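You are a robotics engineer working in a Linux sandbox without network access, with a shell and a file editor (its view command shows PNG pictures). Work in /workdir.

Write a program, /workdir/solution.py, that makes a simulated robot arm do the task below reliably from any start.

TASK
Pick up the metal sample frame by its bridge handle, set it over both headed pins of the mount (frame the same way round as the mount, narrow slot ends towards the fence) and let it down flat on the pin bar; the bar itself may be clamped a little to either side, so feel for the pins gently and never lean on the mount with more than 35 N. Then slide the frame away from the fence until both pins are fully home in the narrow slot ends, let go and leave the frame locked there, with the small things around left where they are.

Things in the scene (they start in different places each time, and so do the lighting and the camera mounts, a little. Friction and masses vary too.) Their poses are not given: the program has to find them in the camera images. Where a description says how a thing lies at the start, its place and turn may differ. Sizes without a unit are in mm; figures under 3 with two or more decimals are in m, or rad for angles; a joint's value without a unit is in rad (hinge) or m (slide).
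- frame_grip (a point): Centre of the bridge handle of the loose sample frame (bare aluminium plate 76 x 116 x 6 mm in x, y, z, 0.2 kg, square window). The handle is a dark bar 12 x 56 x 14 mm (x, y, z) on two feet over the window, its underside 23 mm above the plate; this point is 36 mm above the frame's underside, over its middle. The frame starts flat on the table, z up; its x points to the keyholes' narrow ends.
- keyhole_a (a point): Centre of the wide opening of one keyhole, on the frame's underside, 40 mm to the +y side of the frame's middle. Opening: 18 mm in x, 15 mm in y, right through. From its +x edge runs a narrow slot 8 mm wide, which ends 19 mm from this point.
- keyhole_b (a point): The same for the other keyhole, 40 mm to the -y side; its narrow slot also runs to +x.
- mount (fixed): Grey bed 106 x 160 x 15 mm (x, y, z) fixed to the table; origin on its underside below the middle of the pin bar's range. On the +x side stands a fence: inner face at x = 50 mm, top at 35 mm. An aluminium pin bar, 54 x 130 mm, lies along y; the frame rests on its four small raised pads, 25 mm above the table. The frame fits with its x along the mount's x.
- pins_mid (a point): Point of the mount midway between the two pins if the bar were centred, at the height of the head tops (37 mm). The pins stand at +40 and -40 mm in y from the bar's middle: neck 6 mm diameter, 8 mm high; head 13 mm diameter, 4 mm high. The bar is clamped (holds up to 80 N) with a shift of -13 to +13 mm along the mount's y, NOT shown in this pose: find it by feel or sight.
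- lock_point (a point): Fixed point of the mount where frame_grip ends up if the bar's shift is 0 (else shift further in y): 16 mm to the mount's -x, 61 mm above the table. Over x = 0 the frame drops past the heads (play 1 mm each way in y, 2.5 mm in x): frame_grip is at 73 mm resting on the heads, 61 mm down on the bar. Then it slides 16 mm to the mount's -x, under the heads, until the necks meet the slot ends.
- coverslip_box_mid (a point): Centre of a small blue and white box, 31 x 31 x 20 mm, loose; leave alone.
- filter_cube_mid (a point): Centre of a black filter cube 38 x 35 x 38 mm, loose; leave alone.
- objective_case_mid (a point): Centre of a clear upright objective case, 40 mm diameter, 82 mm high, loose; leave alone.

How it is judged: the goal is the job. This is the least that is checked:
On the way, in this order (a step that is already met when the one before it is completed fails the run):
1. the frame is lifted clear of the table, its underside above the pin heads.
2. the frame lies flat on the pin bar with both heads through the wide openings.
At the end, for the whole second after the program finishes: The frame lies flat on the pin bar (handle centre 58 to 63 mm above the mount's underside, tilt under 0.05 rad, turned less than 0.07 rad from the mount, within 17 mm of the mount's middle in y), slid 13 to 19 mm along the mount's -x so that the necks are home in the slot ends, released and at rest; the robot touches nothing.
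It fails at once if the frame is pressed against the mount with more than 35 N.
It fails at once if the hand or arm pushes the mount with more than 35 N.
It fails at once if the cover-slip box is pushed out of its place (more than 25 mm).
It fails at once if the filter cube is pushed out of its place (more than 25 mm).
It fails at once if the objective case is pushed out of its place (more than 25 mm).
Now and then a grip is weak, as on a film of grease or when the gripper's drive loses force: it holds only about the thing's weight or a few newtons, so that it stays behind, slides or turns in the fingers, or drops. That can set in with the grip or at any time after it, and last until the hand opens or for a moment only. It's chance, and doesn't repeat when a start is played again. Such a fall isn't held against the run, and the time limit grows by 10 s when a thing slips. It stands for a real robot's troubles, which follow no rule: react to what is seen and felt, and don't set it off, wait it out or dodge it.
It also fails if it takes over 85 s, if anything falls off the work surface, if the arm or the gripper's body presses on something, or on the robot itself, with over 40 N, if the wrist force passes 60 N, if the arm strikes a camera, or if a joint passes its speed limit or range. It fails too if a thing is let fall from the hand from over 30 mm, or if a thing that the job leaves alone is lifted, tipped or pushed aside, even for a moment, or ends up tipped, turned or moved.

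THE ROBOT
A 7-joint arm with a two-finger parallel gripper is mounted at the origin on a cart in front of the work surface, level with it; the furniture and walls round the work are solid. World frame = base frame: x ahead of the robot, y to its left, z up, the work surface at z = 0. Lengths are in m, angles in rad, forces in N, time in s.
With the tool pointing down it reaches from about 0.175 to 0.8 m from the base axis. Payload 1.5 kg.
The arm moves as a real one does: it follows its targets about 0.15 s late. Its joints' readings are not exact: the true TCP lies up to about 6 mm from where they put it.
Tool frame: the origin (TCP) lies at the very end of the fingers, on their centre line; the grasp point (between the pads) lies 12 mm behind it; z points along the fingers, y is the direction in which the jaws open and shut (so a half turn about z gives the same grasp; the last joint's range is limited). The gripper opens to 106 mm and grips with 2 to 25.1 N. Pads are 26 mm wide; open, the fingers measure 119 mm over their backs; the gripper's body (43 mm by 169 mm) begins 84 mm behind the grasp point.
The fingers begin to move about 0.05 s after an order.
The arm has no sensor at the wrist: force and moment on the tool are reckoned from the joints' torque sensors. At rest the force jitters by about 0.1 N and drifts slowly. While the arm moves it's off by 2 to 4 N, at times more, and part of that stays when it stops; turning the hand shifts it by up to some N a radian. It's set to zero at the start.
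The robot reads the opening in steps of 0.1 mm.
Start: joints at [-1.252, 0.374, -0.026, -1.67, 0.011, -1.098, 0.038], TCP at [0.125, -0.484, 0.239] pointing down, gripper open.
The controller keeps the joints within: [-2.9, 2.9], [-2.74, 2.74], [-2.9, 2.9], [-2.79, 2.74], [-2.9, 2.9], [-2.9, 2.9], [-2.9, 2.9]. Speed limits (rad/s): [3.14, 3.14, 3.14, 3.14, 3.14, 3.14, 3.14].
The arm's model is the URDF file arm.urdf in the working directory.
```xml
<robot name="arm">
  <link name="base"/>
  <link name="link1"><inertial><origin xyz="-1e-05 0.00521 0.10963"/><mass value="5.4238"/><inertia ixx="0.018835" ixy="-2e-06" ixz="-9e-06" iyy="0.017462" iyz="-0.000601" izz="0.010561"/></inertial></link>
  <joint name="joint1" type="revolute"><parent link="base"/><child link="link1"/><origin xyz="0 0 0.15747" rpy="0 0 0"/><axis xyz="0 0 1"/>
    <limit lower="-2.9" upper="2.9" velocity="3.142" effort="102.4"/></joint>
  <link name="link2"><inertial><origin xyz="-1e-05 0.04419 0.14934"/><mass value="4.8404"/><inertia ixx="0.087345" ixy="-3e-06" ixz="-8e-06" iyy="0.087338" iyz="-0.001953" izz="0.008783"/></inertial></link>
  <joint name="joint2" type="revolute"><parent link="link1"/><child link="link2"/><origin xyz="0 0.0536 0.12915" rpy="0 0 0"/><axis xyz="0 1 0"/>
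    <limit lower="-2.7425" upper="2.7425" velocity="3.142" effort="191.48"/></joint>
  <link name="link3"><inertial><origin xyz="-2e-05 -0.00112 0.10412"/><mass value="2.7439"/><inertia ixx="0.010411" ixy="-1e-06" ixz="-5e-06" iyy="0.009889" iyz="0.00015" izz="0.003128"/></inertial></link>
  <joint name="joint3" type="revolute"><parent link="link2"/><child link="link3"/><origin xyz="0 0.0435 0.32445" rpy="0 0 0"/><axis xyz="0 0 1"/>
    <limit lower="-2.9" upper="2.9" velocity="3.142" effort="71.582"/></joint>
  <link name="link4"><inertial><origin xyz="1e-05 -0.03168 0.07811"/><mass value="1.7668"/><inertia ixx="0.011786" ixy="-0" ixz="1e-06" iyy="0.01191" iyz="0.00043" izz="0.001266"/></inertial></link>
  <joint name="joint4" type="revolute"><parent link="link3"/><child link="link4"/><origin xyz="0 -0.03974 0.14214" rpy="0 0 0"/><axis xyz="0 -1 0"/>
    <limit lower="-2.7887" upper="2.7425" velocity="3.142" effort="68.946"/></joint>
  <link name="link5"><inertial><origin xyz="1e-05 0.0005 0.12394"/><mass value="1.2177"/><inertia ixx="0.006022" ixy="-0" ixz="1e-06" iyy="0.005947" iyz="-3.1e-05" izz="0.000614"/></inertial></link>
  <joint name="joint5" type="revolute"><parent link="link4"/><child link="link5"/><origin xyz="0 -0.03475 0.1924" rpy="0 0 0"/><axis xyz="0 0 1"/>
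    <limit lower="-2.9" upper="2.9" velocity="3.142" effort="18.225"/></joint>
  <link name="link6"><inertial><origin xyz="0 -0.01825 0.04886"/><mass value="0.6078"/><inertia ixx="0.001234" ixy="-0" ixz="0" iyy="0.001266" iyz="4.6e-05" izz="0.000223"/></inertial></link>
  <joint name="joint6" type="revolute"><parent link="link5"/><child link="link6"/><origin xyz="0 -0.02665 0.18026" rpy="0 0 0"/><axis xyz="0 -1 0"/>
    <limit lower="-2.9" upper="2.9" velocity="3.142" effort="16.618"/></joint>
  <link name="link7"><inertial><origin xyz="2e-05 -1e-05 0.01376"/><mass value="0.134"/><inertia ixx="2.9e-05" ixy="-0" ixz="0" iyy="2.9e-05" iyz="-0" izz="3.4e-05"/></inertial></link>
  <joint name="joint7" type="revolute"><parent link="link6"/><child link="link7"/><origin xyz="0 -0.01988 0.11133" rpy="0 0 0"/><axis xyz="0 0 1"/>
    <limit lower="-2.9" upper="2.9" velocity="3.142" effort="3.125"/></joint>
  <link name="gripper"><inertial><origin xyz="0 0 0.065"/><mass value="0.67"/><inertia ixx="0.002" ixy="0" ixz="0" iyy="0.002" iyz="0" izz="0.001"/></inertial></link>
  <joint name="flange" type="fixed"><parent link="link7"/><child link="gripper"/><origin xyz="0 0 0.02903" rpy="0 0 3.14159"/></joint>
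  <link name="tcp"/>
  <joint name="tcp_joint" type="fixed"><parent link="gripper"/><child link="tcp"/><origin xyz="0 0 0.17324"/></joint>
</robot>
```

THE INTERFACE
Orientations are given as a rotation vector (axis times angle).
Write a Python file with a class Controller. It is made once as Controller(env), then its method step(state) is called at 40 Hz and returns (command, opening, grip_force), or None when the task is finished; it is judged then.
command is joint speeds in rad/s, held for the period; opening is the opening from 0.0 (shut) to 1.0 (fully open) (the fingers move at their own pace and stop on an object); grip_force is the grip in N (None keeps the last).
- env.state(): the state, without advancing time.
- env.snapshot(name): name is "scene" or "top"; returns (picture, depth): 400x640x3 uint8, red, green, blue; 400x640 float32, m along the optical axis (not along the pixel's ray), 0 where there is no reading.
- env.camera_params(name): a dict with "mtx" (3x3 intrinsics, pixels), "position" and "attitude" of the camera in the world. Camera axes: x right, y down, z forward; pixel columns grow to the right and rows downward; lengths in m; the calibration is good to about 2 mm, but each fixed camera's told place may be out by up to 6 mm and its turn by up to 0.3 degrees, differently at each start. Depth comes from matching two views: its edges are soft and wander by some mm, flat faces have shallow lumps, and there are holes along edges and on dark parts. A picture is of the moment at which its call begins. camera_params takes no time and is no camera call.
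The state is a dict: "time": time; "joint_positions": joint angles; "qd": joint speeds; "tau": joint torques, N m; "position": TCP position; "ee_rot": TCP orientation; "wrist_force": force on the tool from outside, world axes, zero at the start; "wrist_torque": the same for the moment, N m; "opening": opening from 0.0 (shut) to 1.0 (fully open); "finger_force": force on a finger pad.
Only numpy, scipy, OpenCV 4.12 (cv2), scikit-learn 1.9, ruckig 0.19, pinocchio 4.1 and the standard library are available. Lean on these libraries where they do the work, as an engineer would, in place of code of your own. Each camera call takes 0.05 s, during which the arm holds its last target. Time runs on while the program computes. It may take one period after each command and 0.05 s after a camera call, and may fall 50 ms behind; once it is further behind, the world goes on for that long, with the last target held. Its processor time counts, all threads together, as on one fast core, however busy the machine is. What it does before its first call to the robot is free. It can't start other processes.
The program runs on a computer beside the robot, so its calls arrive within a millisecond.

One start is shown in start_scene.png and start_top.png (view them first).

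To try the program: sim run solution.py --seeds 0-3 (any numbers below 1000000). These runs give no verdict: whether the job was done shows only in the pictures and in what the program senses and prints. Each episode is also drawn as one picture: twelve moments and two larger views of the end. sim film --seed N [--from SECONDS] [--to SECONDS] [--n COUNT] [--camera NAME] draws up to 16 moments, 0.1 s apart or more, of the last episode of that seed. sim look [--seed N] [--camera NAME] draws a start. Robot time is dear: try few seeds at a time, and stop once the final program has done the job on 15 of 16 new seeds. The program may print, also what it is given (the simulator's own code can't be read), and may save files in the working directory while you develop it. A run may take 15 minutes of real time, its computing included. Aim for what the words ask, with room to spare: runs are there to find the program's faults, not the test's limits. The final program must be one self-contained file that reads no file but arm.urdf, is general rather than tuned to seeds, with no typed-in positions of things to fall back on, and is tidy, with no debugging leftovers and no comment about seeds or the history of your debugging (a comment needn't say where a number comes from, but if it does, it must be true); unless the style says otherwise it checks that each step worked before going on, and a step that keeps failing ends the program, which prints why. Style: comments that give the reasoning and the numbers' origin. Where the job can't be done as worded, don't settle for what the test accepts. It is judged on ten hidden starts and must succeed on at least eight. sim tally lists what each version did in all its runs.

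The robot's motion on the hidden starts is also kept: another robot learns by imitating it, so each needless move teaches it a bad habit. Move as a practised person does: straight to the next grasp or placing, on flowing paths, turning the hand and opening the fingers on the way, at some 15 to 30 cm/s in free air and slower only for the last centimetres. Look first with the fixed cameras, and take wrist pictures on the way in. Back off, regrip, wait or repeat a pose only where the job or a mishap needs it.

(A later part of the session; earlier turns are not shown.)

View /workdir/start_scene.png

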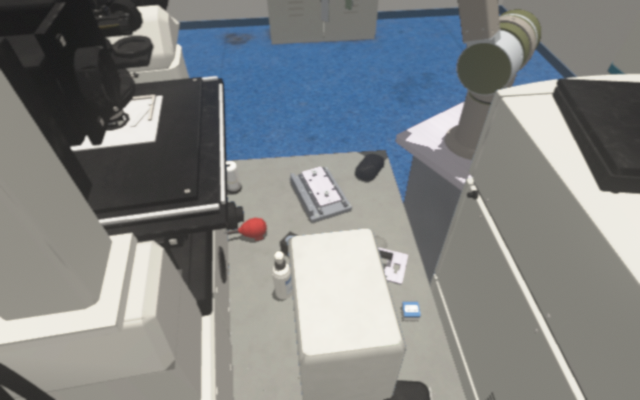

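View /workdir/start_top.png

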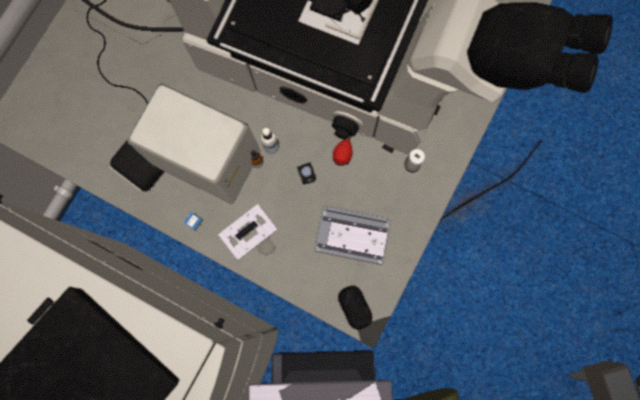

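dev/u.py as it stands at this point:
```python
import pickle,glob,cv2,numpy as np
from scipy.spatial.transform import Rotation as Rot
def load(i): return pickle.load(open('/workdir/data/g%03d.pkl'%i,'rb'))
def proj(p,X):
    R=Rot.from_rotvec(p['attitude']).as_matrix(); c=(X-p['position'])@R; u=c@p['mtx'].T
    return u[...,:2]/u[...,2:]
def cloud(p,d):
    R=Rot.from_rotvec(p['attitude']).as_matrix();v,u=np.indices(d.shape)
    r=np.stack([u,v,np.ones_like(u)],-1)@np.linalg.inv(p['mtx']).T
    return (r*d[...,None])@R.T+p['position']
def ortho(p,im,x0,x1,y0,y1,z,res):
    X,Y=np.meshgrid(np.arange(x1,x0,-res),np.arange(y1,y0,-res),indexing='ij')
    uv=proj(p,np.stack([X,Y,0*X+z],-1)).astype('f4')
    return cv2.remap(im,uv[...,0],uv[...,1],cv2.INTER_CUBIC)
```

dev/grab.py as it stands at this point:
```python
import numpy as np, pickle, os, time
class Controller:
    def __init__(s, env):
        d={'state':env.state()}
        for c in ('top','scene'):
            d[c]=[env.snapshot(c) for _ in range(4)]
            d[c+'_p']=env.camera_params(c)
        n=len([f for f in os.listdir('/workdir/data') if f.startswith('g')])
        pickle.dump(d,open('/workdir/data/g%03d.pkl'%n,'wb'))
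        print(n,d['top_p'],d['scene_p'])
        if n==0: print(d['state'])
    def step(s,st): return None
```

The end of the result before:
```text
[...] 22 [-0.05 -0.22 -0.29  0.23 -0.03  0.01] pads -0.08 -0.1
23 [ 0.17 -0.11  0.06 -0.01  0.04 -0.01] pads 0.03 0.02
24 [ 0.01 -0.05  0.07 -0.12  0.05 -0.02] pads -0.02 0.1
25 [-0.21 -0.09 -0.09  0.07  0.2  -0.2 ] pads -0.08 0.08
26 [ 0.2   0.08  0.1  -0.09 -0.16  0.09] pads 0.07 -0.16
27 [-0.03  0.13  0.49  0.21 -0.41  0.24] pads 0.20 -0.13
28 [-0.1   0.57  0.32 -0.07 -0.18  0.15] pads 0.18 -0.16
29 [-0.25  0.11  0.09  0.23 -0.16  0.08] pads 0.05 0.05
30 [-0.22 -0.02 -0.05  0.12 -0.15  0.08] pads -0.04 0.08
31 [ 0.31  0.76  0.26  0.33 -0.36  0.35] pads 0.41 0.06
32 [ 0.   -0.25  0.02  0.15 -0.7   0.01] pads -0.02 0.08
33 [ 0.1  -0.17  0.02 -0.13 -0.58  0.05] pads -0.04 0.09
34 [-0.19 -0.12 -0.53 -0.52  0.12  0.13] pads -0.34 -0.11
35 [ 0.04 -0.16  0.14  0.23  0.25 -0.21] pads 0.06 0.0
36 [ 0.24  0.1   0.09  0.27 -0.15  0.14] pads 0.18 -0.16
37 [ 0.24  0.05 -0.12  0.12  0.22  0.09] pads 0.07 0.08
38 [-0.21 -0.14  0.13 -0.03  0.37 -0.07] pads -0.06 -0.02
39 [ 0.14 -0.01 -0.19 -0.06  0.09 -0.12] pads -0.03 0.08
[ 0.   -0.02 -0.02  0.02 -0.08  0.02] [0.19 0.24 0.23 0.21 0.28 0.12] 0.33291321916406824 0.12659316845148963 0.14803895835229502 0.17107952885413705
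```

```bash
cd /workdir; cat > solution.py <<'E'
"""Lock the sample frame on the two headed pins of the mount.

The top camera gives the poses of the frame and of the pin bar before the arm
moves.  Camera and arm may disagree by a centimetre, but nearly equally at both
places, so the disagreement mostly cancels: along the handle it is carried along
in the grip, and across the handle it is measured by the first touch of a finger.
The wrist hides the held frame from the camera, so what is left is found by feel.

Lengths are in m unless they are said to be in mm or are multiplied by MM.
A pose is [x, y, z, yaw, pitch, roll] (z-y-x Euler angles).  The frame's origin is
the middle of its underside, the mount's is on the table midway between the pins,
and the hand's is the grasp point, with x along the jaws' travel and z up the wrist.
"""
from collections import deque
from itertools import product

import cv2
import numpy as np
import pinocchio as pin
import ruckig
from scipy.spatial.transform import Rotation

MM = 1e-3
UP = np.array([0.0, 0.0, 1.0])

# ---- From the task description ----
DT = 1 / 40
START_JOINTS = np.array([-1.252, 0.374, -0.026, -1.67, 0.011, -1.098, 0.038])
FULL_OPENING = 106 * MM
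GRIP_FORCE = 25.0
TIP = 12 * MM             # grasp point to TCP
HANDLE_WIDTH = 12 * MM
HANDLE_HEIGHT = 36 * MM   # handle centre above the frame's underside
SEAT_LEVEL = 25 * MM      # the frame's underside when it lies on the bar's pads
HEAD_LEVEL = 37 * MM      # ... and when it rests on the pin heads
LOCK_TRAVEL = 16 * MM

# ---- Measured on this arm ----
LAG_STEPS = 7             # the joints trail their targets by 0.17 s
STIFFNESS = 7.0 / MM      # N/m, pressing the held frame straight down

# ---- Choices ----
ELBOW = 0.4               # joint 3: keeps the elbow on the open side of the bench
READY_OPENING = 52 * MM   # 20 mm each side; the stated camera and arm errors add up to 19
LOOSE_OPENING = 34 * MM
HOVER = 125 * MM          # grasp point in transit: the fingertips pass 31 mm over the 82 mm case
FAST, NEAR, FEEL = 0.28, 0.12, 0.014   # m/s: free air, last centimetres, expecting contact
TOUCH_FORCE = 4.0         # N; in a slow descent the reading wanders by about 1 N
BUMP_FORCE = 12.0         # N; well above the 2 to 4 N that the reading is off in motion
MARGIN = 30 * MM          # wanted gap to obstacles: pose error plus soft depth edges
ATTEMPTS = 5

# Hand axes to tool axes (tool z points down the fingers, tool y along the jaws' travel).
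TOOL = np.array([[0.0, -1.0, 0.0], [-1.0, 0.0, 0.0], [0.0, 0.0, -1.0]])
# Collision boxes (half x, half y, lowest z, highest z; mm).  The fingers and the body are
# from the task description, neck and wrist are estimated from the URDF and pictures.
HAND_BOXES = [(34, 13, -12, 84), (85, 22, 84, 161), (38, 38, 161, 255), (50, 75, 255, 350)]
FRAME_BOXES = [(38, 58, 0, 10)]


class Mishap(Exception):
    """A step did not work; a fresh attempt may."""


class GiveUp(Exception):
    """The job cannot be carried on."""


def rotation(pose):
    return pin.rpy.rpyToMatrix(pose[5], pose[4], pose[3])


def make_pose(position, R):
    return np.r_[position, pin.rpy.matrixToRpy(R)[::-1]]


def moved(pose, offset):
    """The pose shifted by an offset along its own axes."""
    return np.r_[pose[:3] + rotation(pose) @ offset, pose[3:]]


def at_height(pose, z):
    return np.r_[pose[:2], z, pose[3:]]


def wrap(angle, middle=0.0):
    return middle + (angle - middle + np.pi) % (2 * np.pi) - np.pi


# =============================== Seeing ===============================
# A pixel covers 2.3 mm and the keyholes have 1 mm of play, so poses come from fitting
# a drawing of the part to all its pixels.  A drawing is a list of coverage maps, one per
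# material, whose shades are solved for, which makes it indifferent to the lighting.
# at(z) gives the part's own x and y (mm) where each pixel's ray meets the level z (mm).
# Sizes that the task does not give were measured in rectified top pictures.

def band(u, low, high):
    """Coverage of low < u < high under the camera's blur of about one pixel."""
    return 0.5 * (np.tanh((u - low) / 2.3) - np.tanh((u - high) / 2.3))


def draw_frame(at):
    x, y = at(6)
    window = band(x, -18, 18) * band(y, -18, 18)
    keyholes = band(x, -9, 9) * band(abs(y), 32.5, 47.5) + band(x, 9, 19) * band(abs(y), 36, 44)
    plate = band(x, -38, 38) * band(y, -58, 58) - window - keyholes
    # Seen askew, the handle covers everything between its top and bottom outlines.
    (x, y), (x_low, y_low) = at(41), at(28)
    dx, dy = x - x_low, y - y_low
    handle = (band(x, np.minimum(dx, 0) - 6, np.maximum(dx, 0) + 6)
              * band(y, np.minimum(dy, 0) - 28, np.maximum(dy, 0) + 28))
    x, y = at(14)
    handle = np.maximum(handle, band(x, -6, 6) * band(abs(y), 20, 28))
    plate = plate * (1 - handle)
    return [plate, handle, 1 - plate - handle]


def draw_bar(at):
    x, y = at(24)
    across, along = band(x, -29, 25), band(y, -65, 65)
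    pads = (band(x, 14, 19) + band(x, -26.5, -21.5)) * band(abs(y), 23.5, 28.5)
    x_head, y_head = at(34)
    heads = band(x_head, -6, 6) * band(abs(y_head), 34, 46)
    ends, rails = across * (1 - along), 1 - across
    # Each side gets shades of its own, so that a shadow on one does not pull the fit over.
    return [across * along, pads, heads, ends * (y > 0), ends * (y <= 0), rails * (x > 0),
            rails * (x <= 0), across * band(y, 65, 68), across * band(y, -68, -65)]


class Part:
    def __init__(self, draw, shades, face, box):
        self.draw = draw
        self.face = face    # height of the bright top face, mm
        self.box = box      # x and y range that the drawing is good for, mm
        # Zero-mean templates for the coarse search: 5 mm cells, every 7.5 degrees.
        self.templates = []
        u, v = (np.indices((33, 33)) - 16) * 5.0
        for yaw in np.arange(-np.pi / 2, np.pi / 2, np.pi / 24):
            x, y = np.cos(yaw) * u + np.sin(yaw) * v, np.cos(yaw) * v - np.sin(yaw) * u
            inside = (x > box[0] - 2) & (x < box[1] + 2) & (y > box[2]) & (y < box[3])
            picture = sum(s * c for s, c in zip(shades, draw(lambda z: (x, y))))
            picture = (picture - picture[inside].mean()) * inside
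            picture /= np.linalg.norm(picture)
            self.templates.append((yaw, np.float32(picture), np.float32(inside)))


FRAME = Part(draw_frame, (1, 0, 0.5), 6, (-44, 44, -64, 64))
BAR = Part(draw_bar, (1, -0.8, -0.2, 0.5, 0.5, 0.1, 0.1), 24, (-33, 29, -69, 69))


class View:
    """A picture from the top camera (the scene camera's view is often blocked)."""

    def __init__(self, env):
        camera = env.camera_params("top")
        self.K, self.eye = camera["mtx"], np.array(camera["position"])
        self.R = Rotation.from_rotvec(camera["attitude"]).as_matrix()
        picture, depth = env.snapshot("top")
        self.grey = picture.mean(axis=2, dtype=np.float32)
        depth = cv2.medianBlur(depth, 5)
        v, u = np.indices(depth.shape)
        self.rays = np.dstack([u, v, np.ones_like(u)]) @ (self.R @ np.linalg.inv(self.K)).T
        self.points = self.eye + self.rays * np.where(depth > 0, depth, np.nan)[..., None]
        # The bench is at z = 0, so its seen height is the error of all seen heights.
        x, y, z = np.moveaxis(self.points, 2, 0)
        bench = (x > 0.3) & (x < 0.7) & (abs(y) < 0.25) & (abs(z) < 0.015)
        if not bench.any():
            raise GiveUp("the top camera does not show the bench")
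        self.points[..., 2] -= np.median(z[bench])

    def pixels(self, points):
        u = (points - self.eye) @ self.R @ self.K.T
        return np.float32(u[..., :2] / u[..., 2:])

    def patch(self, pose, z, box):
        """Mask of the pixels that show a rectangle (mm) at a part's level z (mm)."""
        x0, x1, y0, y1 = box
        corners = np.array([[x0, y0, z], [x1, y0, z], [x1, y1, z], [x0, y1, z]]) * MM
        outline = self.pixels(pose[:3] + corners @ rotation(pose).T)
        mask = np.zeros(self.grey.shape, np.uint8)
        return cv2.fillConvexPoly(mask, np.int32(outline.round()), 1) > 0

    def surface(self, mask):
        points = self.points[mask]
        return points[np.isfinite(points[:, 2])]

    def obstacles(self):
        """Points higher than the mount and the frame, one per 8 mm cube, the robot left out."""
        x, y, z = np.moveaxis(self.points, 2, 0)
        points = self.points[(z > 0.055) & (z < 0.6) & (x > 0.25) & (x < 0.76) & (abs(y) < 0.36)]
        cubes = np.floor(points / 0.008) @ [1e6, 1e3, 1]
        return points[np.unique(cubes, return_index=True)[1]]

    def candidates(self, part, count):
        """The best (score, pose) matches within reach, by normalised correlation."""
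        x, y = np.meshgrid(np.arange(0.2, 0.8, 5 * MM), np.arange(-0.4, 0.4, 5 * MM), indexing="ij")
        uv = self.pixels(np.dstack([x, y, np.full_like(x, part.face * MM)]))
        grey = cv2.remap(cv2.blur(self.grey, (3, 3)), uv, None, cv2.INTER_LINEAR)
        height = cv2.remap(np.float32(self.points[..., 2]), uv, None, cv2.INTER_NEAREST)
        scores = []
        for _, template, inside in part.templates:
            n = inside.sum()
            spread = cv2.filter2D(grey * grey, -1, inside) - cv2.filter2D(grey, -1, inside) ** 2 / n
            # A floor of 10 grey levels keeps the bare bench's noise from matching.
            scores.append(cv2.filter2D(grey, -1, template) / np.sqrt(abs(spread) + 100 * n))
        best, which = np.max(scores, axis=0), np.argmax(scores, axis=0)
        off_bench = np.float32((height < -0.025) | (height > 0.085))
        best[cv2.blur(off_bench, (13, 13)) > 0.2] = -1
        found = []
        for _ in range(count):
            i, j = np.unravel_index(best.argmax(), best.shape)
            found.append((best[i, j], np.array([x[i, j], y[i, j], 0, part.templates[which[i, j]][0], 0, 0])))
            best[max(i - 4, 0):i + 5, max(j - 4, 0):j + 5] = -1
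        return found

    def fit(self, part, pose, free=(0, 1, 3), rounds=6, behind=None):
        """Gauss-Newton fit of the free pose entries; returns the pose and its misfit.

        Shadows count as outliers.  `behind` is an earlier view of what lies under the part.
        """
        mask = self.patch(pose, part.face, part.box)
        rays, seen = self.rays[mask], self.grey[mask]
        nudges = np.diag([MM, MM, MM, 0.02, 0.02, 0.02])[list(free)]
        weight = np.ones_like(seen)

        def drawing(pose):
            R = rotation(pose)
            ex, ey, ez = (self.eye - pose[:3]) @ R / MM
            dx, dy, dz = (rays @ R).T
            maps = part.draw(lambda z: (np.float32(ex + dx / dz * (z - ez)), np.float32(ey + dy / dz * (z - ez))))
            if behind is not None:
                maps.append(maps[-1] * behind.grey[mask] / 255)
            return np.float64(maps).T

        def solve(A, b):
            weighted = A.T * weight
            return np.linalg.solve(weighted @ A + 1e-3 * np.eye(A.shape[1]), weighted @ b)

        for _ in range(rounds):
            A = drawing(pose)
            shades = solve(A, seen)
            error = seen - A @ shades
            weight = 1 / (1 + (error / max(3 * np.median(abs(error)), 12)) ** 2)
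            slopes = [(drawing(pose + 0.2 * d) - A) @ shades / 0.2 for d in nudges]
            pose = pose + np.clip(solve(np.column_stack([*slopes, A]), error)[:len(free)], -3, 3) @ nudges
        # The misfit is the share of the contrast that stays unexplained.
        return pose, np.mean(abs(error)) / np.mean(abs(seen - np.median(seen)))

    def both_ways(self, part, pose, **options):
        """Fits for both ways round, each in a window that follows the pose."""
        starts = (pose, np.r_[pose[:3], wrap(pose[3] + np.pi), -pose[4:]])
        return [self.fit(part, self.fit(part, p, rounds=4, **options)[0], **options) for p in starts]

    def find_mount(self):
        score, pose = self.candidates(BAR, 1)[0]
        # The fence, 35 mm high, tells the +x side: opposite it there is only the bench.
        poses = [p for p, _ in self.both_ways(BAR, pose)]
        fences = [np.median(self.surface(self.patch(p, 30, (50, 58, -45, 45)))[:, 2]) for p in poses]
        if score < 0.45 or not 0.015 < max(fences) < 0.05:
            raise GiveUp("the mount is not to be seen")
        return self.fit(BAR, poses[np.argmax(fences)], rounds=8)[0]

    def find_frame(self):
        """The frame lying flat on the table; its keyholes tell which way round."""
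        score, pose = self.candidates(FRAME, 1)[0]
        if score < 0.55:
            raise GiveUp("the frame is not to be seen")
        return min(self.both_ways(FRAME, pose), key=lambda result: result[1])[0]

    def settle_on_depth(self, pose):
        """Give a frame pose the height and tilt of the plate's seen surface."""
        strips = self.patch(pose, 6, (20, 33, -52, 52)) | self.patch(pose, 6, (-33, -14, -52, 52))
        points = self.surface(strips)
        if len(points) < 50:
            return pose
        middle = pose[:3] + rotation(pose) @ (6 * MM * UP)
        a, b, z = np.linalg.lstsq(np.c_[points[:, :2] - middle[:2], np.ones(len(points))], points[:, 2])[0]
        # The plate's middle stays on its line of sight.
        middle = self.eye + (middle - self.eye) * (z - self.eye[2]) / (middle[2] - self.eye[2])
        normal = rotation(np.r_[pose[:4], 0, 0]).T @ [-a, -b, 1] / np.linalg.norm([a, b, 1])
        pose = np.r_[middle, pose[3], np.arctan2(normal[0], normal[2]), -np.arcsin(normal[1])]
        return moved(pose, -6 * MM * UP)

    def find_strayed_frame(self, first_view):
        """The frame after a mishap, when it may lie askew on the mount."""
        fits = []
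        for _, pose in self.candidates(FRAME, 4):
            pose = self.fit(FRAME, self.settle_on_depth(pose), behind=first_view)[0]
            fits.append(self.fit(FRAME, self.settle_on_depth(pose), behind=first_view))
        pose = self.settle_on_depth(min(fits, key=lambda result: result[1])[0])
        pose, misfit = min(self.both_ways(FRAME, pose, free=(0, 1, 3, 4, 5), behind=first_view),
                           key=lambda result: result[1])
        tilt = np.hypot(*pose[4:])
        if misfit > 0.6 or tilt > 0.7:
            raise GiveUp("the frame is not to be seen lying handle up")
        # Seen heights are good to a few mm, enough to tell apart the three levels on which
        # the frame can lie flat; a known level is better than a seen one.
        level = min((0.0, SEAT_LEVEL, HEAD_LEVEL), key=lambda z: abs(z - pose[2]))
        if tilt < 0.09 and abs(level - pose[2]) < 6 * MM:
            pose = self.fit(FRAME, np.r_[pose[:2], level, pose[3], 0, 0], behind=first_view)[0]
        return pose


# ============================== Planning ==============================

def flowing_path(start, legs, end_speed=0.0):
    """Hand poses, one per period, along straight legs (pose, speed, overlap).

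    Each leg is a jerk-limited move that begins while the one before it still has
    `overlap` to go; adding them up rounds the corners without a stop.
    """
    moves, origin, begin, left = [], start, 0, np.zeros(1)
    for number, (pose, speed, overlap) in enumerate(legs, 1):
        change = pose - origin
        # A radian of turn counts as 0.15 m, which keeps turning under 2 rad/s.
        length = max(np.linalg.norm(change[:3]), 0.15 * np.linalg.norm(change[3:]), 1e-6)
        request, curve = ruckig.InputParameter(1), ruckig.Trajectory(1)
        request.current_position, request.target_position = [0.0], [length]
        request.target_velocity = [end_speed if number == len(legs) else 0.0]
        request.max_velocity, request.max_acceleration, request.max_jerk = [speed], [0.8], [6.0]
        ruckig.Ruckig(1).calculate(request, curve)
        times = np.linspace(0, curve.duration, int(curve.duration / DT) + 2)[1:]
        share = np.array([curve.at_time(t)[0][0] for t in times]) / length
        begin += np.count_nonzero(left > overlap)
        moves.append((begin, share, change))
        origin, left = pose, (1 - share) * length
    steps = np.arange(max(first + len(share) for first, share, _ in moves))
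    return start + sum(np.outer(np.interp(steps - first, np.arange(len(share)), share, left=0), change)
                       for first, share, change in moves)


def crowding(obstacles, boxes, poses):
    """How far the boxes fall short of MARGIN along the poses: the sum of squares, in mm^2."""
    half_x, half_y, low, high = np.array(boxes).T * MM
    half, middle = np.c_[half_x, half_y, (high - low) / 2], np.outer((high + low) / 2, UP)
    total = 0.0
    for pose in poses:
        near = obstacles[np.abs(obstacles[:, :2] - pose[:2]).max(axis=1) < 0.22]
        if len(near):
            out = abs(((near - pose[:3]) @ rotation(pose))[:, None] - middle) - half
            gap = np.linalg.norm(np.maximum(out, 0), axis=2) + np.minimum(out.max(axis=2), 0)
            total += (max(MARGIN - gap.min(), 0) / MM) ** 2
    return total


class Grasp:
    """How the hand sits on the handle.

    It may be turned by half a turn, and may lean about the jaws' axis, which leaves
    the pads flat on the handle and takes the wide gripper body away from furniture.
    """

    def __init__(self, reverse, lean):
        self.reverse, self.lean = reverse, lean
        self.offset = HANDLE_HEIGHT * UP    # the grasp point in the frame's axes

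    def hand(self, frame):
        sign = -1 if self.reverse else 1
        # Joint 7 is at the middle of its range when the yaw is the bearing plus a quarter turn.
        yaw = wrap(frame[3] + np.pi * self.reverse, np.arctan2(frame[1], frame[0]) + np.pi / 2)
        return np.r_[moved(frame, self.offset)[:3], yaw, sign * frame[4], sign * frame[5] + self.lean]

    def frame(self, hand):
        sign = -1 if self.reverse else 1
        return moved(np.r_[hand[:3], hand[3] - np.pi * self.reverse, sign * hand[4],
                           sign * (hand[5] - self.lean)], -self.offset)


def choose_grasp(obstacles, hand, frame, goal):
    """The grasp with the least turn and lean that has room at both ends of the carry."""
    def awkwardness(grasp):
        ends = [grasp.hand(frame), grasp.hand(goal)]
        joint7 = max(abs(np.arctan2(p[1], p[0]) + np.pi / 2 - p[3]) for p in ends)
        return abs(ends[0][3] - hand[3]) + 10 * (joint7 > 2.6)

    def cost(grasp):
        ends = [grasp.hand(frame), grasp.hand(goal)]
        poses = ends + [at_height(p, HOVER) for p in ends]
        return crowding(obstacles, HAND_BOXES, poses) + 100 * abs(grasp.lean)

    reverse = min((False, True), key=lambda r: awkwardness(Grasp(r, 0.0)))
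    return min((Grasp(reverse, lean) for lean in np.linspace(-0.45, 0.45, 7)), key=cost)


def choose_route(obstacles, grasp, frame, goal):
    """Height of the frame's underside and sideways bow for the carry: low and straight if free.

    65 mm passes 27 mm over the heads and the filter cube; 115 mm clears the objective case.
    """
    def cost(route):
        height, bow = route
        ends = [grasp.hand(at_height(p, height)) for p in (frame, goal)]
        hands = [ends[0] + s * (ends[1] - ends[0]) - np.r_[bow * 4 * s * (1 - s), np.zeros(5)]
                 for s in np.linspace(0, 1, 9)]
        return (crowding(obstacles, HAND_BOXES, hands) + 300 * (height + bow)
                + 4 * crowding(obstacles, FRAME_BOXES, map(grasp.frame, hands)))

    routes = list(product((65 * MM, 115 * MM), (0.0, 30 * MM)))
    return min(routes, key=cost)


# =============================== Acting ===============================

class Controller:
    """Runs the job as a generator: each `yield` sends the hand's target for one period."""

    def __init__(self, env):
        cv2.setNumThreads(1)
        self.model = pin.buildModelFromUrdf("arm.urdf")
        self.data = self.model.createData()
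        self.tcp = self.model.getFrameId("tcp")
        # Speed commands add up on the arm's own joint target.  That begins at the stated start,
        # not at the first reading, which was measured to be 7 mrad (4 mm) away from it.
        self.joints = START_JOINTS.copy()
        position, R = self.forward()
        self.target = make_pose(position - TIP * R[:, 2], R @ TOOL.T)
        self.sent = deque([self.target] * LAG_STEPS, maxlen=LAG_STEPS)
        self.opening = FULL_OPENING
        self.shift = np.zeros(6)    # from a pose as the camera sees it to where the arm finds it
        self.rest_force = np.zeros(3)
        self.env = env
        self.job = self.run()

    def step(self, state):
        self.state = state
        try:
            next(self.job)
        except StopIteration:
            return None
        except GiveUp as reason:
            print("Giving up:", reason)
            return None
        self.sent.append(self.target.copy())
        return self.joint_speeds(), self.opening / FULL_OPENING, GRIP_FORCE

    def forward(self):
        pin.framesForwardKinematics(self.model, self.data, self.joints)
        tcp = self.data.oMf[self.tcp]
        return tcp.translation.copy(), tcp.rotation.copy()

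    def joint_speeds(self):
        """Two Newton steps to the target pose; the seventh equation eases the elbow out."""
        R_goal = rotation(self.target) @ TOOL
        goal = self.target[:3] + TIP * R_goal[:, 2]
        before = self.joints
        travel = np.linalg.norm(self.sent[-1][:3] - self.sent[-2][:3])
        elbow = before[2] + min(ELBOW - before[2], 1.2 * travel)
        for _ in range(2):
            position, R = self.forward()
            J = pin.computeFrameJacobian(self.model, self.data, self.joints, self.tcp, pin.LOCAL_WORLD_ALIGNED)
            error = np.r_[goal - position, pin.log3(R_goal @ R.T), elbow - self.joints[2]]
            self.joints = self.joints + np.linalg.solve(np.vstack([J, np.eye(7)[2]]), error)
        # Stay inside the joints' ranges and at 80 % of their speed limit.
        speeds = (np.clip(self.joints, self.model.lowerPositionLimit + 0.05,
                          self.model.upperPositionLimit - 0.05) - before) / DT
        speeds /= max(1.0, abs(speeds).max() / 2.5)
        self.joints = before + speeds * DT
        return speeds

    # ---- What is felt ----

    @property
    def position(self):
        """The grasp point according to the joint readings."""
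        return self.state["position"] - TIP * pin.exp3(np.array(self.state["ee_rot"]))[:, 2]

    @property
    def gap(self):
        return self.state["opening"] * FULL_OPENING

    @property
    def force(self):
        """Force on the hand since the last tare."""
        return self.state["wrist_force"] - self.rest_force

    def tare(self):
        self.rest_force = np.array(self.state["wrist_force"])

    @property
    def held(self):
        """The held frame's origin in the mount's axes, provided that it has not slipped."""
        frame = self.grasp.frame(np.r_[self.position, self.target[3:]])
        return (frame - self.mount - self.shift)[:3] @ rotation(self.mount)

    def check_grip(self):
        if self.gap < HANDLE_WIDTH - 3 * MM:
            raise Mishap("the frame slipped out of the fingers")

    # ---- Basic moves ----

    def pause(self, seconds):
        for _ in range(round(seconds / DT)):
            yield

    def follow(self, path, holding=False):
        """Move along a path, and stop at a bump or at the loss of the frame."""
        self.tare()
        for number, pose in enumerate(path):
            self.target = pose.copy()
            yield
            try:
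                if holding:
                    self.check_grip()
                # A force that pushes the hand the way it is going is no bump: it is being relieved.
                if np.linalg.norm(self.force) > BUMP_FORCE and self.force @ (pose[:3] - self.position) < 0:
                    self.target = self.sent[0].copy()
                    yield from self.pause(0.3)
                    raise Mishap("the hand or the frame ran into something")
            except Mishap:
                if self.gap < HANDLE_WIDTH - 3 * MM:
                    yield from self.brake()
                raise

    def brake(self):
        speed = self.sent[-1] - self.sent[-2]
        for share in np.linspace(1, 0, 7)[1:]:
            self.target = self.target + share * speed
            yield

    def move(self, *legs, holding=False):
        yield from self.follow(flowing_path(self.target, legs), holding)

    def press(self, force):
        """One period of holding a downward force.

        The force felt now answers to the target of LAG_STEPS ago, so the correction is
        reckoned from that one; reckoned from the latest, it would overshoot and hunt.
        """
        height = self.sent[0][2] + 0.8 * (self.force[2] - force) / STIFFNESS
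        self.target[2] += np.clip(height - self.target[2], -FEEL * DT, 0.04 * DT)

    def give_way(self, axis, slack):
        """Yield along an axis to the force that exceeds the slack, at 2 mm/s per N."""
        side = self.force @ axis
        self.target[:3] += axis * np.sign(side) * min(max(abs(side) - slack, 0), 5) * 2 * MM * DT

    def lower(self, expected, lowest):
        """Lower the held frame until it rests on something with a light press.

        Both arguments are levels of its underside.  A frame that has slid in the fingers touches
        early, so even the faster part is slow enough to stop on a contact with under 35 N.
        """
        readings = deque([self.state["wrist_force"]], maxlen=16)
        while self.force[2] < TOUCH_FORCE:
            self.check_grip()
            if self.held[2] < lowest:
                raise Mishap("the fingers slid down the handle")
            # The reading drifts as the arm moves: compare it with that of a moment ago.
            readings.append(self.state["wrist_force"])
            if self.held[2] > expected + 2 * MM:
                self.rest_force = np.median(readings, axis=0)
            self.target[2] -= DT * np.interp(self.held[2] - expected, [6 * MM, 14 * MM], [FEEL, 2 * FEEL])
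            for axis in rotation(self.mount).T[:2]:
                self.give_way(axis, 3.0)
            yield
        for _ in range(LAG_STEPS + 1):
            self.press(TOUCH_FORCE)
            yield

    def let_go(self):
        self.opening = LOOSE_OPENING
        for _ in range(60):
            yield
            if self.gap > LOOSE_OPENING - 10 * MM:
                return
        raise GiveUp("the gripper does not open")

    # ---- Steps of the job ----

    def reach(self, frame):
        """Bring the open hand round the handle: up if need be, across, and down onto it."""
        hand = self.grasp.hand(frame + self.shift)
        normal = rotation(frame)[:, 2]
        height = max(HOVER, hand[2] + 50 * MM)
        above = np.r_[hand[:3] + normal * (height - hand[2]) / normal[2], hand[3:]]
        self.opening = READY_OPENING
        yield from self.move((above, FAST, 0), (hand, NEAR, 40 * MM))

    def grip(self, frame):
        """Close on the handle and learn where it really was."""
        yield from self.pause(LAG_STEPS * DT)
        jaws = rotation(frame)[:, 0]
        # Close at 60 mm/s.  One finger arrives first and slides the frame to the middle: the gap
        # at that moment tells how far (to 0.4 mm), the reaction on the hand tells from which side.
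        self.opening, before, touched, reaction = self.gap, self.gap, None, 0.0
        for _ in range(80):
            self.opening = max(self.opening - 0.06 * DT, 0.0)
            yield
            if self.state["finger_force"] > 8 or self.gap < HANDLE_WIDTH - 3 * MM:
                break
            if touched is None and self.state["finger_force"] < 0.15:
                self.tare()
                before, place = self.gap, self.position
            else:
                touched = touched or (before + self.gap) / 2
                reaction += self.force @ jaws
        self.opening = 0.0
        yield from self.pause(0.1)
        if abs(self.gap - HANDLE_WIDTH) > 3 * MM:
            raise Mishap("the fingers did not close on the handle")
        if touched is None:
            place, touched = self.position, self.gap
        handle = place + jaws * np.sign(reaction) * (touched - self.gap) / 2
        self.shift[:3] += jaws * ((handle - (frame + self.shift)[:3]) @ jaws)
        # Across the handle the frame is now centred; the other ways it is held as it was met.
        self.grasp.offset = (self.position - (frame + self.shift)[:3]) @ rotation(frame) * [0, 1, 1]

    def carry(self, goal, level):
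        """Lift the frame, take it over the goal and come down to the level, still sinking."""
        frame = self.grasp.frame(self.target)
        height, bow = self.route
        # Go straight up until the frame is over its low neighbours or, with a tall one, nearly over that.
        raised = self.grasp.hand(at_height(frame, max(height, frame[2] + 40 * MM)))
        over = self.grasp.hand(at_height(goal + self.shift, height))
        middle = (raised + over) / 2 - np.r_[bow, np.zeros(5)]
        across = [(middle, FAST, 20 * MM), (over, FAST, 60 * MM)] if bow else [(over, FAST, 20 * MM)]
        down = self.grasp.hand(at_height(goal + self.shift, level))
        legs = [(raised, 1.5 * NEAR, 0), *across, (down, NEAR, 12 * MM)]
        yield from self.follow(flowing_path(self.target, legs, 2 * FEEL), holding=True)
        self.tare()

    def feel_for_pins(self):
        """Slide the frame lightly over the heads until it drops.

        The openings leave 2 mm in y and 5 mm in x, so the sweeps run along y, in rows 3.5 mm
        apart, nearest first.  The frame is moved only while it presses on the heads: as soon
        as they stop carrying it, it halts and sinks.
        """
        axes = rotation(self.mount)[:2, :2]
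        centre, level = self.target[:2].copy(), self.held[2]
        sweeps = [(0, 2.5), (0, -4), (3.5, -4), (3.5, 4), (0, 5), (-3.5, 4), (-3.5, -4),
                  (-7, -5), (-7, 5), (7, 5), (7, -5), (0, -7)]
        for corner in centre + np.array(sweeps) * MM @ axes.T:
            for _ in range(200):
                self.check_grip()
                if self.held[2] < level - 1.5 * MM:
                    self.target[:2] = self.position[:2]
                    return
                self.press(TOUCH_FORCE + 1)
                way = corner - self.target[:2]
                distance = np.linalg.norm(way)
                if distance < 1e-5 or self.force[:2] @ way / distance < -BUMP_FORCE:
                    break
                speed = np.interp(self.force[2], [2.0, TOUCH_FORCE], [0.0, 0.008])
                self.target[:2] += way * min(1.0, speed * DT / distance)
                yield
        raise Mishap("the openings did not find the heads")

    def seat(self):
        """Let the frame down over both heads onto the bar."""
        lowest = SEAT_LEVEL - 5 * MM
        yield from self.lower(HEAD_LEVEL, lowest)
        if self.held[2] > HEAD_LEVEL + 6 * MM:
            raise Mishap("the frame touched too early: it has shifted in the fingers")
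        for _ in range(3):
            if self.held[2] < SEAT_LEVEL + 4 * MM:
                return
            yield from self.feel_for_pins()
            yield from self.lower(HEAD_LEVEL, lowest)
        raise Mishap("the frame sticks on the heads")

    def slide_home(self):
        """Draw the frame away from the fence until the necks meet the slot ends."""
        x_axis, y_axis, _ = rotation(self.mount).T
        start = self.held[0]
        # Ease off to a bare touch on the pads, so that friction does not pass for the stop.
        self.target[2] = self.sent[0][2] + (self.force[2] - 1.5) / STIFFNESS
        for _ in range(160):
            self.check_grip()
            if self.gap > HANDLE_WIDTH + 3 * MM:
                raise Mishap("the fingers gave way in the slide")
            travel, push = start - self.held[0], self.force @ x_axis
            if travel > LOCK_TRAVEL + 7 * MM:
                raise Mishap("the slide met no stop: the frame is not on the pins")
            # A neck that catches on the mouth of its slot does so by 8.5 mm; the ends come after 13.5 mm.
            if push > 8 and self.held[0] < self.seat_x - 11 * MM:
                self.target[:3] += x_axis * ((self.position - self.target[:3]) @ x_axis)
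                yield from self.pause(0.1)
                return
            speed = np.interp(self.seat_x - self.held[0], [8 * MM, 12 * MM], [0.025, FEEL])
            self.target[:3] -= x_axis * DT * speed * np.clip((12 - push) / 4, -1, 1)
            self.give_way(y_axis, 2.0)
            yield
        raise Mishap("the frame sticks before the slot ends")

    def put_back(self):
        """Set the frame down where it came from, where it lies flat and can be gripped afresh."""
        self.route = choose_route(self.obstacles, self.grasp, self.grasp.frame(self.target), self.home)
        yield from self.carry(self.home, 28 * MM)
        yield from self.lower(0.0, -10 * MM)

    def look_again(self):
        """Open, swing the hand out of the top camera's way and find the frame."""
        yield from self.let_go()
        raised = at_height(self.target, max(HOVER + 15 * MM, self.target[2] + 40 * MM))
        bearing = min(np.arctan2(p[1], p[0]) for p in (self.target, self.mount, self.home)) - 0.5
        aside = np.array([0.42 * np.cos(bearing), 0.42 * np.sin(bearing), raised[2], 0, 0, 0])
        aside[3] = raised[3] + (bearing - np.arctan2(raised[1], raised[0])) / 2
        for pose in flowing_path(self.target, [(raised, 1.5 * NEAR, 0), (aside, FAST, 20 * MM)]):
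            self.target = pose
            yield
        yield from self.pause(LAG_STEPS * DT)
        return View(self.env).find_strayed_frame(self.first_view)

    def attempt(self, frame):
        """Take the frame from wherever it lies towards the locked place; True when it is there."""
        flat = not frame[4:].any()
        x, y, _ = (frame - self.mount)[:3] @ rotation(self.mount)
        on_pins = (flat and frame[2] == SEAT_LEVEL and abs(y) < 6 * MM and -20 * MM < x < 5 * MM
                   and abs(wrap(frame[3] - self.mount[3])) < 0.15)
        goal = self.mount if flat else self.home
        self.grasp = choose_grasp(self.obstacles, self.target, frame, at_height(goal, SEAT_LEVEL))
        self.route = choose_route(self.obstacles, self.grasp, frame, goal)
        yield from self.reach(frame)
        yield from self.grip(frame)
        if not flat:
            # A tilt is not seen well enough to set the frame on the pins from this grip.
            yield from self.put_back()
            return False
        if on_pins:
            self.seat_x = 0.0
            yield from self.move((self.grasp.hand(moved(self.mount + self.shift, [self.held[0], 0, self.held[2]])),
                                  FEEL, 0), holding=True)
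            self.tare()
        else:
            yield from self.lift_and_carry(frame)
            yield from self.seat()
            self.seat_x = self.held[0]
        yield from self.slide_home()
        return True

    def lift_and_carry(self, frame):
        """Carry the frame over the pins; if it stays behind at the lift, grip it again on the spot."""
        hand = self.target.copy()
        for _ in range(2):
            try:
                yield from self.carry(self.mount, HEAD_LEVEL + 18 * MM)
                return
            except Mishap as mishap:
                if self.gap > HANDLE_WIDTH / 2 or np.linalg.norm(self.lost_at - hand[:3]) > 35 * MM:
                    raise
                print("Gripping again:", mishap)
            frame = self.grasp.frame(hand) - self.shift
            self.opening = LOOSE_OPENING
            yield from self.move((at_height(hand, self.target[2]), NEAR, 0), (hand, NEAR, 0))
            yield from self.grip(frame)
        raise Mishap("the frame keeps staying behind")

    def run(self):
        self.first_view = View(self.env)
        self.mount = self.first_view.find_mount()
        self.home = frame = self.first_view.find_frame()
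        self.obstacles = self.first_view.obstacles()
        for _ in range(ATTEMPTS):
            try:
                if (yield from self.attempt(frame)):
                    break
            except Mishap as mishap:
                print(f"At {self.state['time']:.1f} s: {mishap}")
                if self.opening == 0 and abs(self.gap - HANDLE_WIDTH) < 3 * MM:
                    try:
                        yield from self.put_back()
                    except Mishap as mishap:
                        print(f"Putting the frame back: {mishap}")
            frame = yield from self.look_again()
        else:
            raise GiveUp(f"the frame is not locked after {ATTEMPTS} attempts")
        yield from self.let_go()
        yield from self.move((at_height(self.target, self.target[2] + 60 * MM), NEAR, 0))
        yield from self.pause(LAG_STEPS * DT)
        print("The frame is locked.")
E
python - <<'E'
s=open('/workdir/solution.py').read()
a=s.index("    def follow(self");b=s.index("    def move(self")
s=s[:a]+'''    def follow(self, path, holding=False):
        """Move along a path, and stop at a bump or at the loss of the frame."""
        self.tare()
        for pose in path:
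            self.target = pose.copy()
            yield
            if holding and self.empty:
                self.lost_at = self.position
                yield from self.brake()
                self.check_grip()
            # A force that pushes the hand the way it is going is no bump, but one being relieved.
            if np.linalg.norm(self.force) > BUMP_FORCE and self.force @ (pose[:3] - self.position) < 0:
                self.target = self.sent[0].copy()
                yield from self.pause(0.3)
                raise Mishap("the hand or the frame ran into something")

    def brake(self):
        speed = self.sent[-1] - self.sent[-2]
        for share in np.linspace(1, 0, 7)[1:]:
            self.target = self.target + share * speed
            yield

'''+s[b:]
s=s.replace('''    def check_grip(self):
        if self.gap < HANDLE_WIDTH - 3 * MM:
''','''    @property
    def empty(self):
        return self.gap < HANDLE_WIDTH - 3 * MM

    def check_grip(self):
        if self.empty:
''').replace('> 8 or self.gap < HANDLE_WIDTH - 3 * MM','> 8 or self.empty').replace("if self.gap > HANDLE_WIDTH / 2 or np","if not self.empty or np")
open('/workdir/solution.py','w').write(s)
E
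cat > dev/tail.py <<'E'

import pickle,os
_Base=Controller
class Controller(_Base):
    FAULT=None
    def __init__(s,env):
        super().__init__(env);s.log=[];s.views=[];s.last=None;s.ft=None
        global _ctl; _ctl=s
    def stack(s):
        g=s.job;n=[]
        while g is not None and hasattr(g,'gi_code'): n.append(g.gi_code.co_name);g=g.gi_yieldfrom
        return n[1:]
    def step(s,st):
        r=super().step(st);n=s.stack()
        try: h=s.held*1e3
        except Exception: h=np.zeros(3)
        Rm=rotation(s.mount) if hasattr(s,'mount') else np.eye(3)
        s.log.append(dict(st,tag='/'.join(n),target=s.target.copy(),pos=s.position,held=h,F=s.force@Rm,Fa=st['wrist_force']@Rm,err=(s.target[:3]-s.position)@Rm*1e3,op=s.opening))
        key=[x for x in n if x not in('pause','follow','move','attempt','lift_and_carry')]
        if key!=s.last:
            print('%.2f'%st['time'],'/'.join(key),'held',h.round(1),'F',(s.force@Rm).round(1),*(['lean %.2f'%s.grasp.lean,s.route] if key[-1:]==['reach'] else ['shift',(s.shift[:3]*1e3).round(1)] if key[-1:]==['carry'] else []));s.last=key
        if r is None:
            n=len([f for f in os.listdir('/workdir/data') if f.startswith('r')])
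            pickle.dump((s.log,s.views),open('/workdir/data/r%03d.pkl'%n,'wb'));print('log',n,'dyaw %.2f'%(s.mount[3]-s.home[3]),'dy %.2f'%(s.mount[1]-s.home[1]))
        elif s.FAULT: r=s.FAULT(st,r,n,h)
        return r
_fs=View.find_strayed_frame
def _f(v,first):
    _ctl.views.append((vars(v).copy(),vars(first).copy()))
    p=_fs(v,first);print('  seen',((p-_ctl.mount)[:3]@rotation(_ctl.mount)*1e3).round(1),(p-_ctl.mount)[3:].round(2));return p
View.find_strayed_frame=_f
E
cat > dev/t7.py <<'E'
import sys;sys.path.insert(0,'/workdir')
from u import load
from solution import *
import time
np.set_printoptions(precision=3,suppress=True,linewidth=200);cv2.setNumThreads(1)
class Env:
    def __init__(s,i): s.d=load(i)
    def camera_params(s,c): return s.d[c+'_p']
    def snapshot(s,c): return s.d[c][0]
T=[]
for i in range(40):
    e=Env(i);c=Controller(e);t=time.time();v=View(e);m=v.find_mount();f=v.find_frame();t1=time.time();o=v.obstacles()
    g=choose_grasp(o,c.target,f,at_height(m,.025));r=choose_route(o,g,f,m);t2=time.time()
    sc=[x[0] for x in v.candidates(BAR,2)]
    p,mf=v.fit(FRAME,f,(0,1,3,4,5));pd=v.settle_on_depth(f);T.append([*p[4:],*pd[4:],pd[2]*1e3])
    print(i,f[[0,1,3]],m[[0,1,3]],np.array(sc),'%.2f'%mf,g.reverse,'%.2f'%g.lean,r,'cr %.0f %.0f'%(crowding(o,HAND_BOXES,[g.hand(f)])**.5,crowding(o,HAND_BOXES,[g.hand(at_height(m,.025))])**.5),len(o),'%.2f %.2f'%(t1-t,t2-t1))
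print(np.mean(T,0),np.std(T,0),c.target)
E
python dev/t7.py
```

```text
0 [ 0.574  0.066 -0.354] [ 0.474 -0.119  0.216] [0.898 0.729] 0.13 False -0.00 (0.065, 0.0) cr 0 0 5078 0.43 0.10
1 [0.509 0.089 0.342] [ 0.558 -0.144  0.078] [0.818 0.685] 0.20 False -0.00 (0.065, 0.0) cr 0 0 5009 0.39 0.11
2 [ 0.552 -0.097 -0.006] [ 0.459  0.104 -0.19 ] [0.872 0.743] 0.11 False -0.00 (0.065, 0.0) cr 0 0 5094 0.41 0.13
3 [ 0.501 -0.11  -0.271] [ 0.504  0.101 -0.22 ] [0.877 0.655] 0.17 False -0.00 (0.065, 0.0) cr 0 0 5144 0.35 0.10
4 [0.498 0.11  0.237] [ 0.482 -0.158  0.015] [0.908 0.805] 0.12 False -0.00 (0.065, 0.0) cr 0 0 5135 0.38 0.10
5 [ 0.425 -0.154 -0.411] [0.441 0.055 0.145] [0.931 0.765] 0.12 False -0.00 (0.065, 0.0) cr 0 0 5167 0.43 0.07
6 [0.496 0.127 0.113] [ 0.462 -0.105  0.246] [0.879 0.719] 0.15 False 0.15 (0.065, 0.0) cr 0 0 5104 0.40 0.10
7 [ 0.512  0.099 -0.067] [ 0.467 -0.132 -0.17 ] [0.853 0.7  ] 0.11 False -0.00 (0.065, 0.0) cr 0 0 5113 0.38 0.09
8 [ 0.514  0.152 -0.003] [ 0.506 -0.111 -0.225] [0.923 0.741] 0.10 False 0.45 (0.065, 0.03) cr 0 0 5127 0.41 0.11
9 [ 0.448 -0.15   0.119] [0.534 0.054 0.226] [0.895 0.651] 0.14 False -0.00 (0.065, 0.0) cr 0 0 5053 0.39 0.08
10 [ 0.564 -0.16  -0.068] [ 0.516  0.043 -0.141] [0.902 0.683] 0.30 False -0.00 (0.065, 0.0) cr 1 0 5430 0.34 0.12
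11 [ 0.438 -0.009  0.146] [ 0.565  0.028 -0.035] [0.93  0.784] 0.17 False -0.00 (0.065, 0.0) cr 0 0 4901 0.36 0.10
12 [ 0.531 -0.162 -0.25 ] [0.471 0.093 0.174] [0.901 0.74 ] 0.13 False -0.00 (0.065, 0.0) cr 0 0 5020 0.38 0.12
13 [ 0.549 -0.078  0.329] [0.452 0.084 0.041] [0.895 0.725] 0.12 False -0.00 (0.065, 0.0) cr 0 0 5277 0.43 0.14
14 [ 0.452  0.045 -0.005] [ 0.561 -0.134  0.243] [0.937 0.696] 0.14 False -0.00 (0.065, 0.0) cr 0 0 5036 0.42 0.10
15 [ 0.472 -0.144  0.137] [0.441 0.041 0.239] [0.928 0.716] 0.12 False -0.00 (0.065, 0.0) cr 0 0 5247 0.26 0.05
16 [0.514 0.171 0.113] [ 0.483 -0.092 -0.19 ] [0.857 0.648] 0.10 False 0.45 (0.115, 0.0) cr 15 0 5019 0.26 0.07
17 [ 0.488 -0.182  0.229] [ 0.482  0.07  -0.243] [0.892 0.723] 0.13 False -0.00 (0.065, 0.0) cr 0 0 5256 0.28 0.08
18 [ 0.458 -0.115  0.348] [ 0.467  0.098 -0.189] [0.839 0.657] 0.11 False -0.00 (0.065, 0.0) cr 0 0 5091 0.38 0.07
19 [ 0.443 -0.094  0.037] [0.486 0.095 0.15 ] [0.938 0.81 ] 0.15 False -0.00 (0.065, 0.0) cr 0 0 5284 0.27 0.08
20 [ 0.531  0.108 -0.013] [ 0.498 -0.071 -0.029] [0.828 0.696] 0.22 False 0.15 (0.115, 0.0) cr 0 0 5014 0.28 0.09
21 [ 0.507 -0.17  -0.37 ] [0.556 0.035 0.087] [0.886 0.673] 0.18 False -0.00 (0.065, 0.0) cr 0 0 4971 0.37 0.09
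22 [0.528 0.097 0.361] [ 0.535 -0.098  0.026] [0.937 0.817] 0.13 False 0.15 (0.065, 0.0) cr 2 0 5081 0.30 0.09
23 [ 0.561 -0.147 -0.148] [ 0.559  0.02  -0.016] [0.917 0.721] 0.19 False -0.00 (0.065, 0.0) cr 0 0 5238 0.29 0.11
24 [ 0.469 -0.123 -0.439] [0.459 0.102 0.161] [0.901 0.749] 0.21 False -0.00 (0.065, 0.0) cr 0 0 5119 0.29 0.08
25 [ 0.57  -0.195 -0.081] [0.45  0.084 0.11 ] [0.918 0.741] 0.37 False -0.45 (0.115, 0.0) cr 9 0 4938 0.33 0.09
26 [ 0.56   0.028 -0.224] [ 0.514 -0.16  -0.166] [0.928 0.678] 0.11 False -0.00 (0.065, 0.0) cr 0 0 5196 0.30 0.11
27 [0.484 0.158 0.243] [ 0.538 -0.135  0.225] [0.857 0.665] 0.12 False 0.45 (0.065, 0.0) cr 8 0 5045 0.31 0.10
28 [ 0.444  0.006 -0.4  ] [ 0.534 -0.159  0.146] [0.944 0.696] 0.17 False -0.00 (0.065, 0.0) cr 0 0 5142 0.35 0.09
29 [ 0.465 -0.13   0.013] [ 0.528  0.047 -0.126] [0.867 0.684] 0.10 False -0.00 (0.065, 0.0) cr 0 0 5067 0.35 0.08
30 [ 0.509 -0.108 -0.078] [0.472 0.083 0.051] [0.833 0.711] 0.17 False -0.00 (0.065, 0.0) cr 0 0 5288 0.33 0.10
31 [ 0.527 -0.102  0.021] [ 0.509  0.061 -0.1  ] [0.899 0.737] 0.23 False -0.00 (0.065, 0.0) cr 0 0 4992 0.37 0.10
32 [ 0.474 -0.09   0.091] [ 0.447  0.085 -0.023] [0.887 0.743] 0.10 False -0.00 (0.065, 0.0) cr 0 0 5064 0.37 0.06
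33 [ 0.5   -0.119  0.309] [0.488 0.087 0.007] [0.884 0.735] 0.15 False -0.00 (0.065, 0.0) cr 0 0 5104 0.30 0.08
34 [ 0.544  0.068 -0.304] [ 0.49  -0.107  0.233] [0.912 0.674] 0.12 False -0.00 (0.065, 0.0) cr 0 0 5325 0.34 0.10
35 [ 0.514 -0.187 -0.165] [ 0.557  0.004 -0.217] [0.837 0.639] 0.10 False -0.00 (0.115, 0.0) cr 0 0 5303 0.31 0.12
36 [ 0.567  0.108 -0.377] [ 0.518 -0.159 -0.195] [0.833 0.718] 0.10 False -0.00 (0.065, 0.0) cr 0 0 5074 0.28 0.09
37 [ 0.547 -0.169  0.105] [ 0.477  0.076 -0.178] [0.861 0.713] 0.13 False -0.00 (0.065, 0.0) cr 0 0 5236 0.33 0.10
38 [0.485 0.167 0.47 ] [ 0.515 -0.018 -0.008] [0.945 0.773] 0.15 False -0.30 (0.115, 0.0) cr 17 0 5171 0.28 0.09
39 [ 0.525 -0.128 -0.233] [0.505 0.076 0.083] [0.901 0.69 ] 0.12 False -0.00 (0.065, 0.0) cr 0 0 5067 0.31 0.09
[-0.024 -0.004 -0.008 -0.002 -1.217] [0.021 0.024 0.037 0.02  1.153] [ 0.125 -0.484  0.25   0.252 -0.     0.   ]
```

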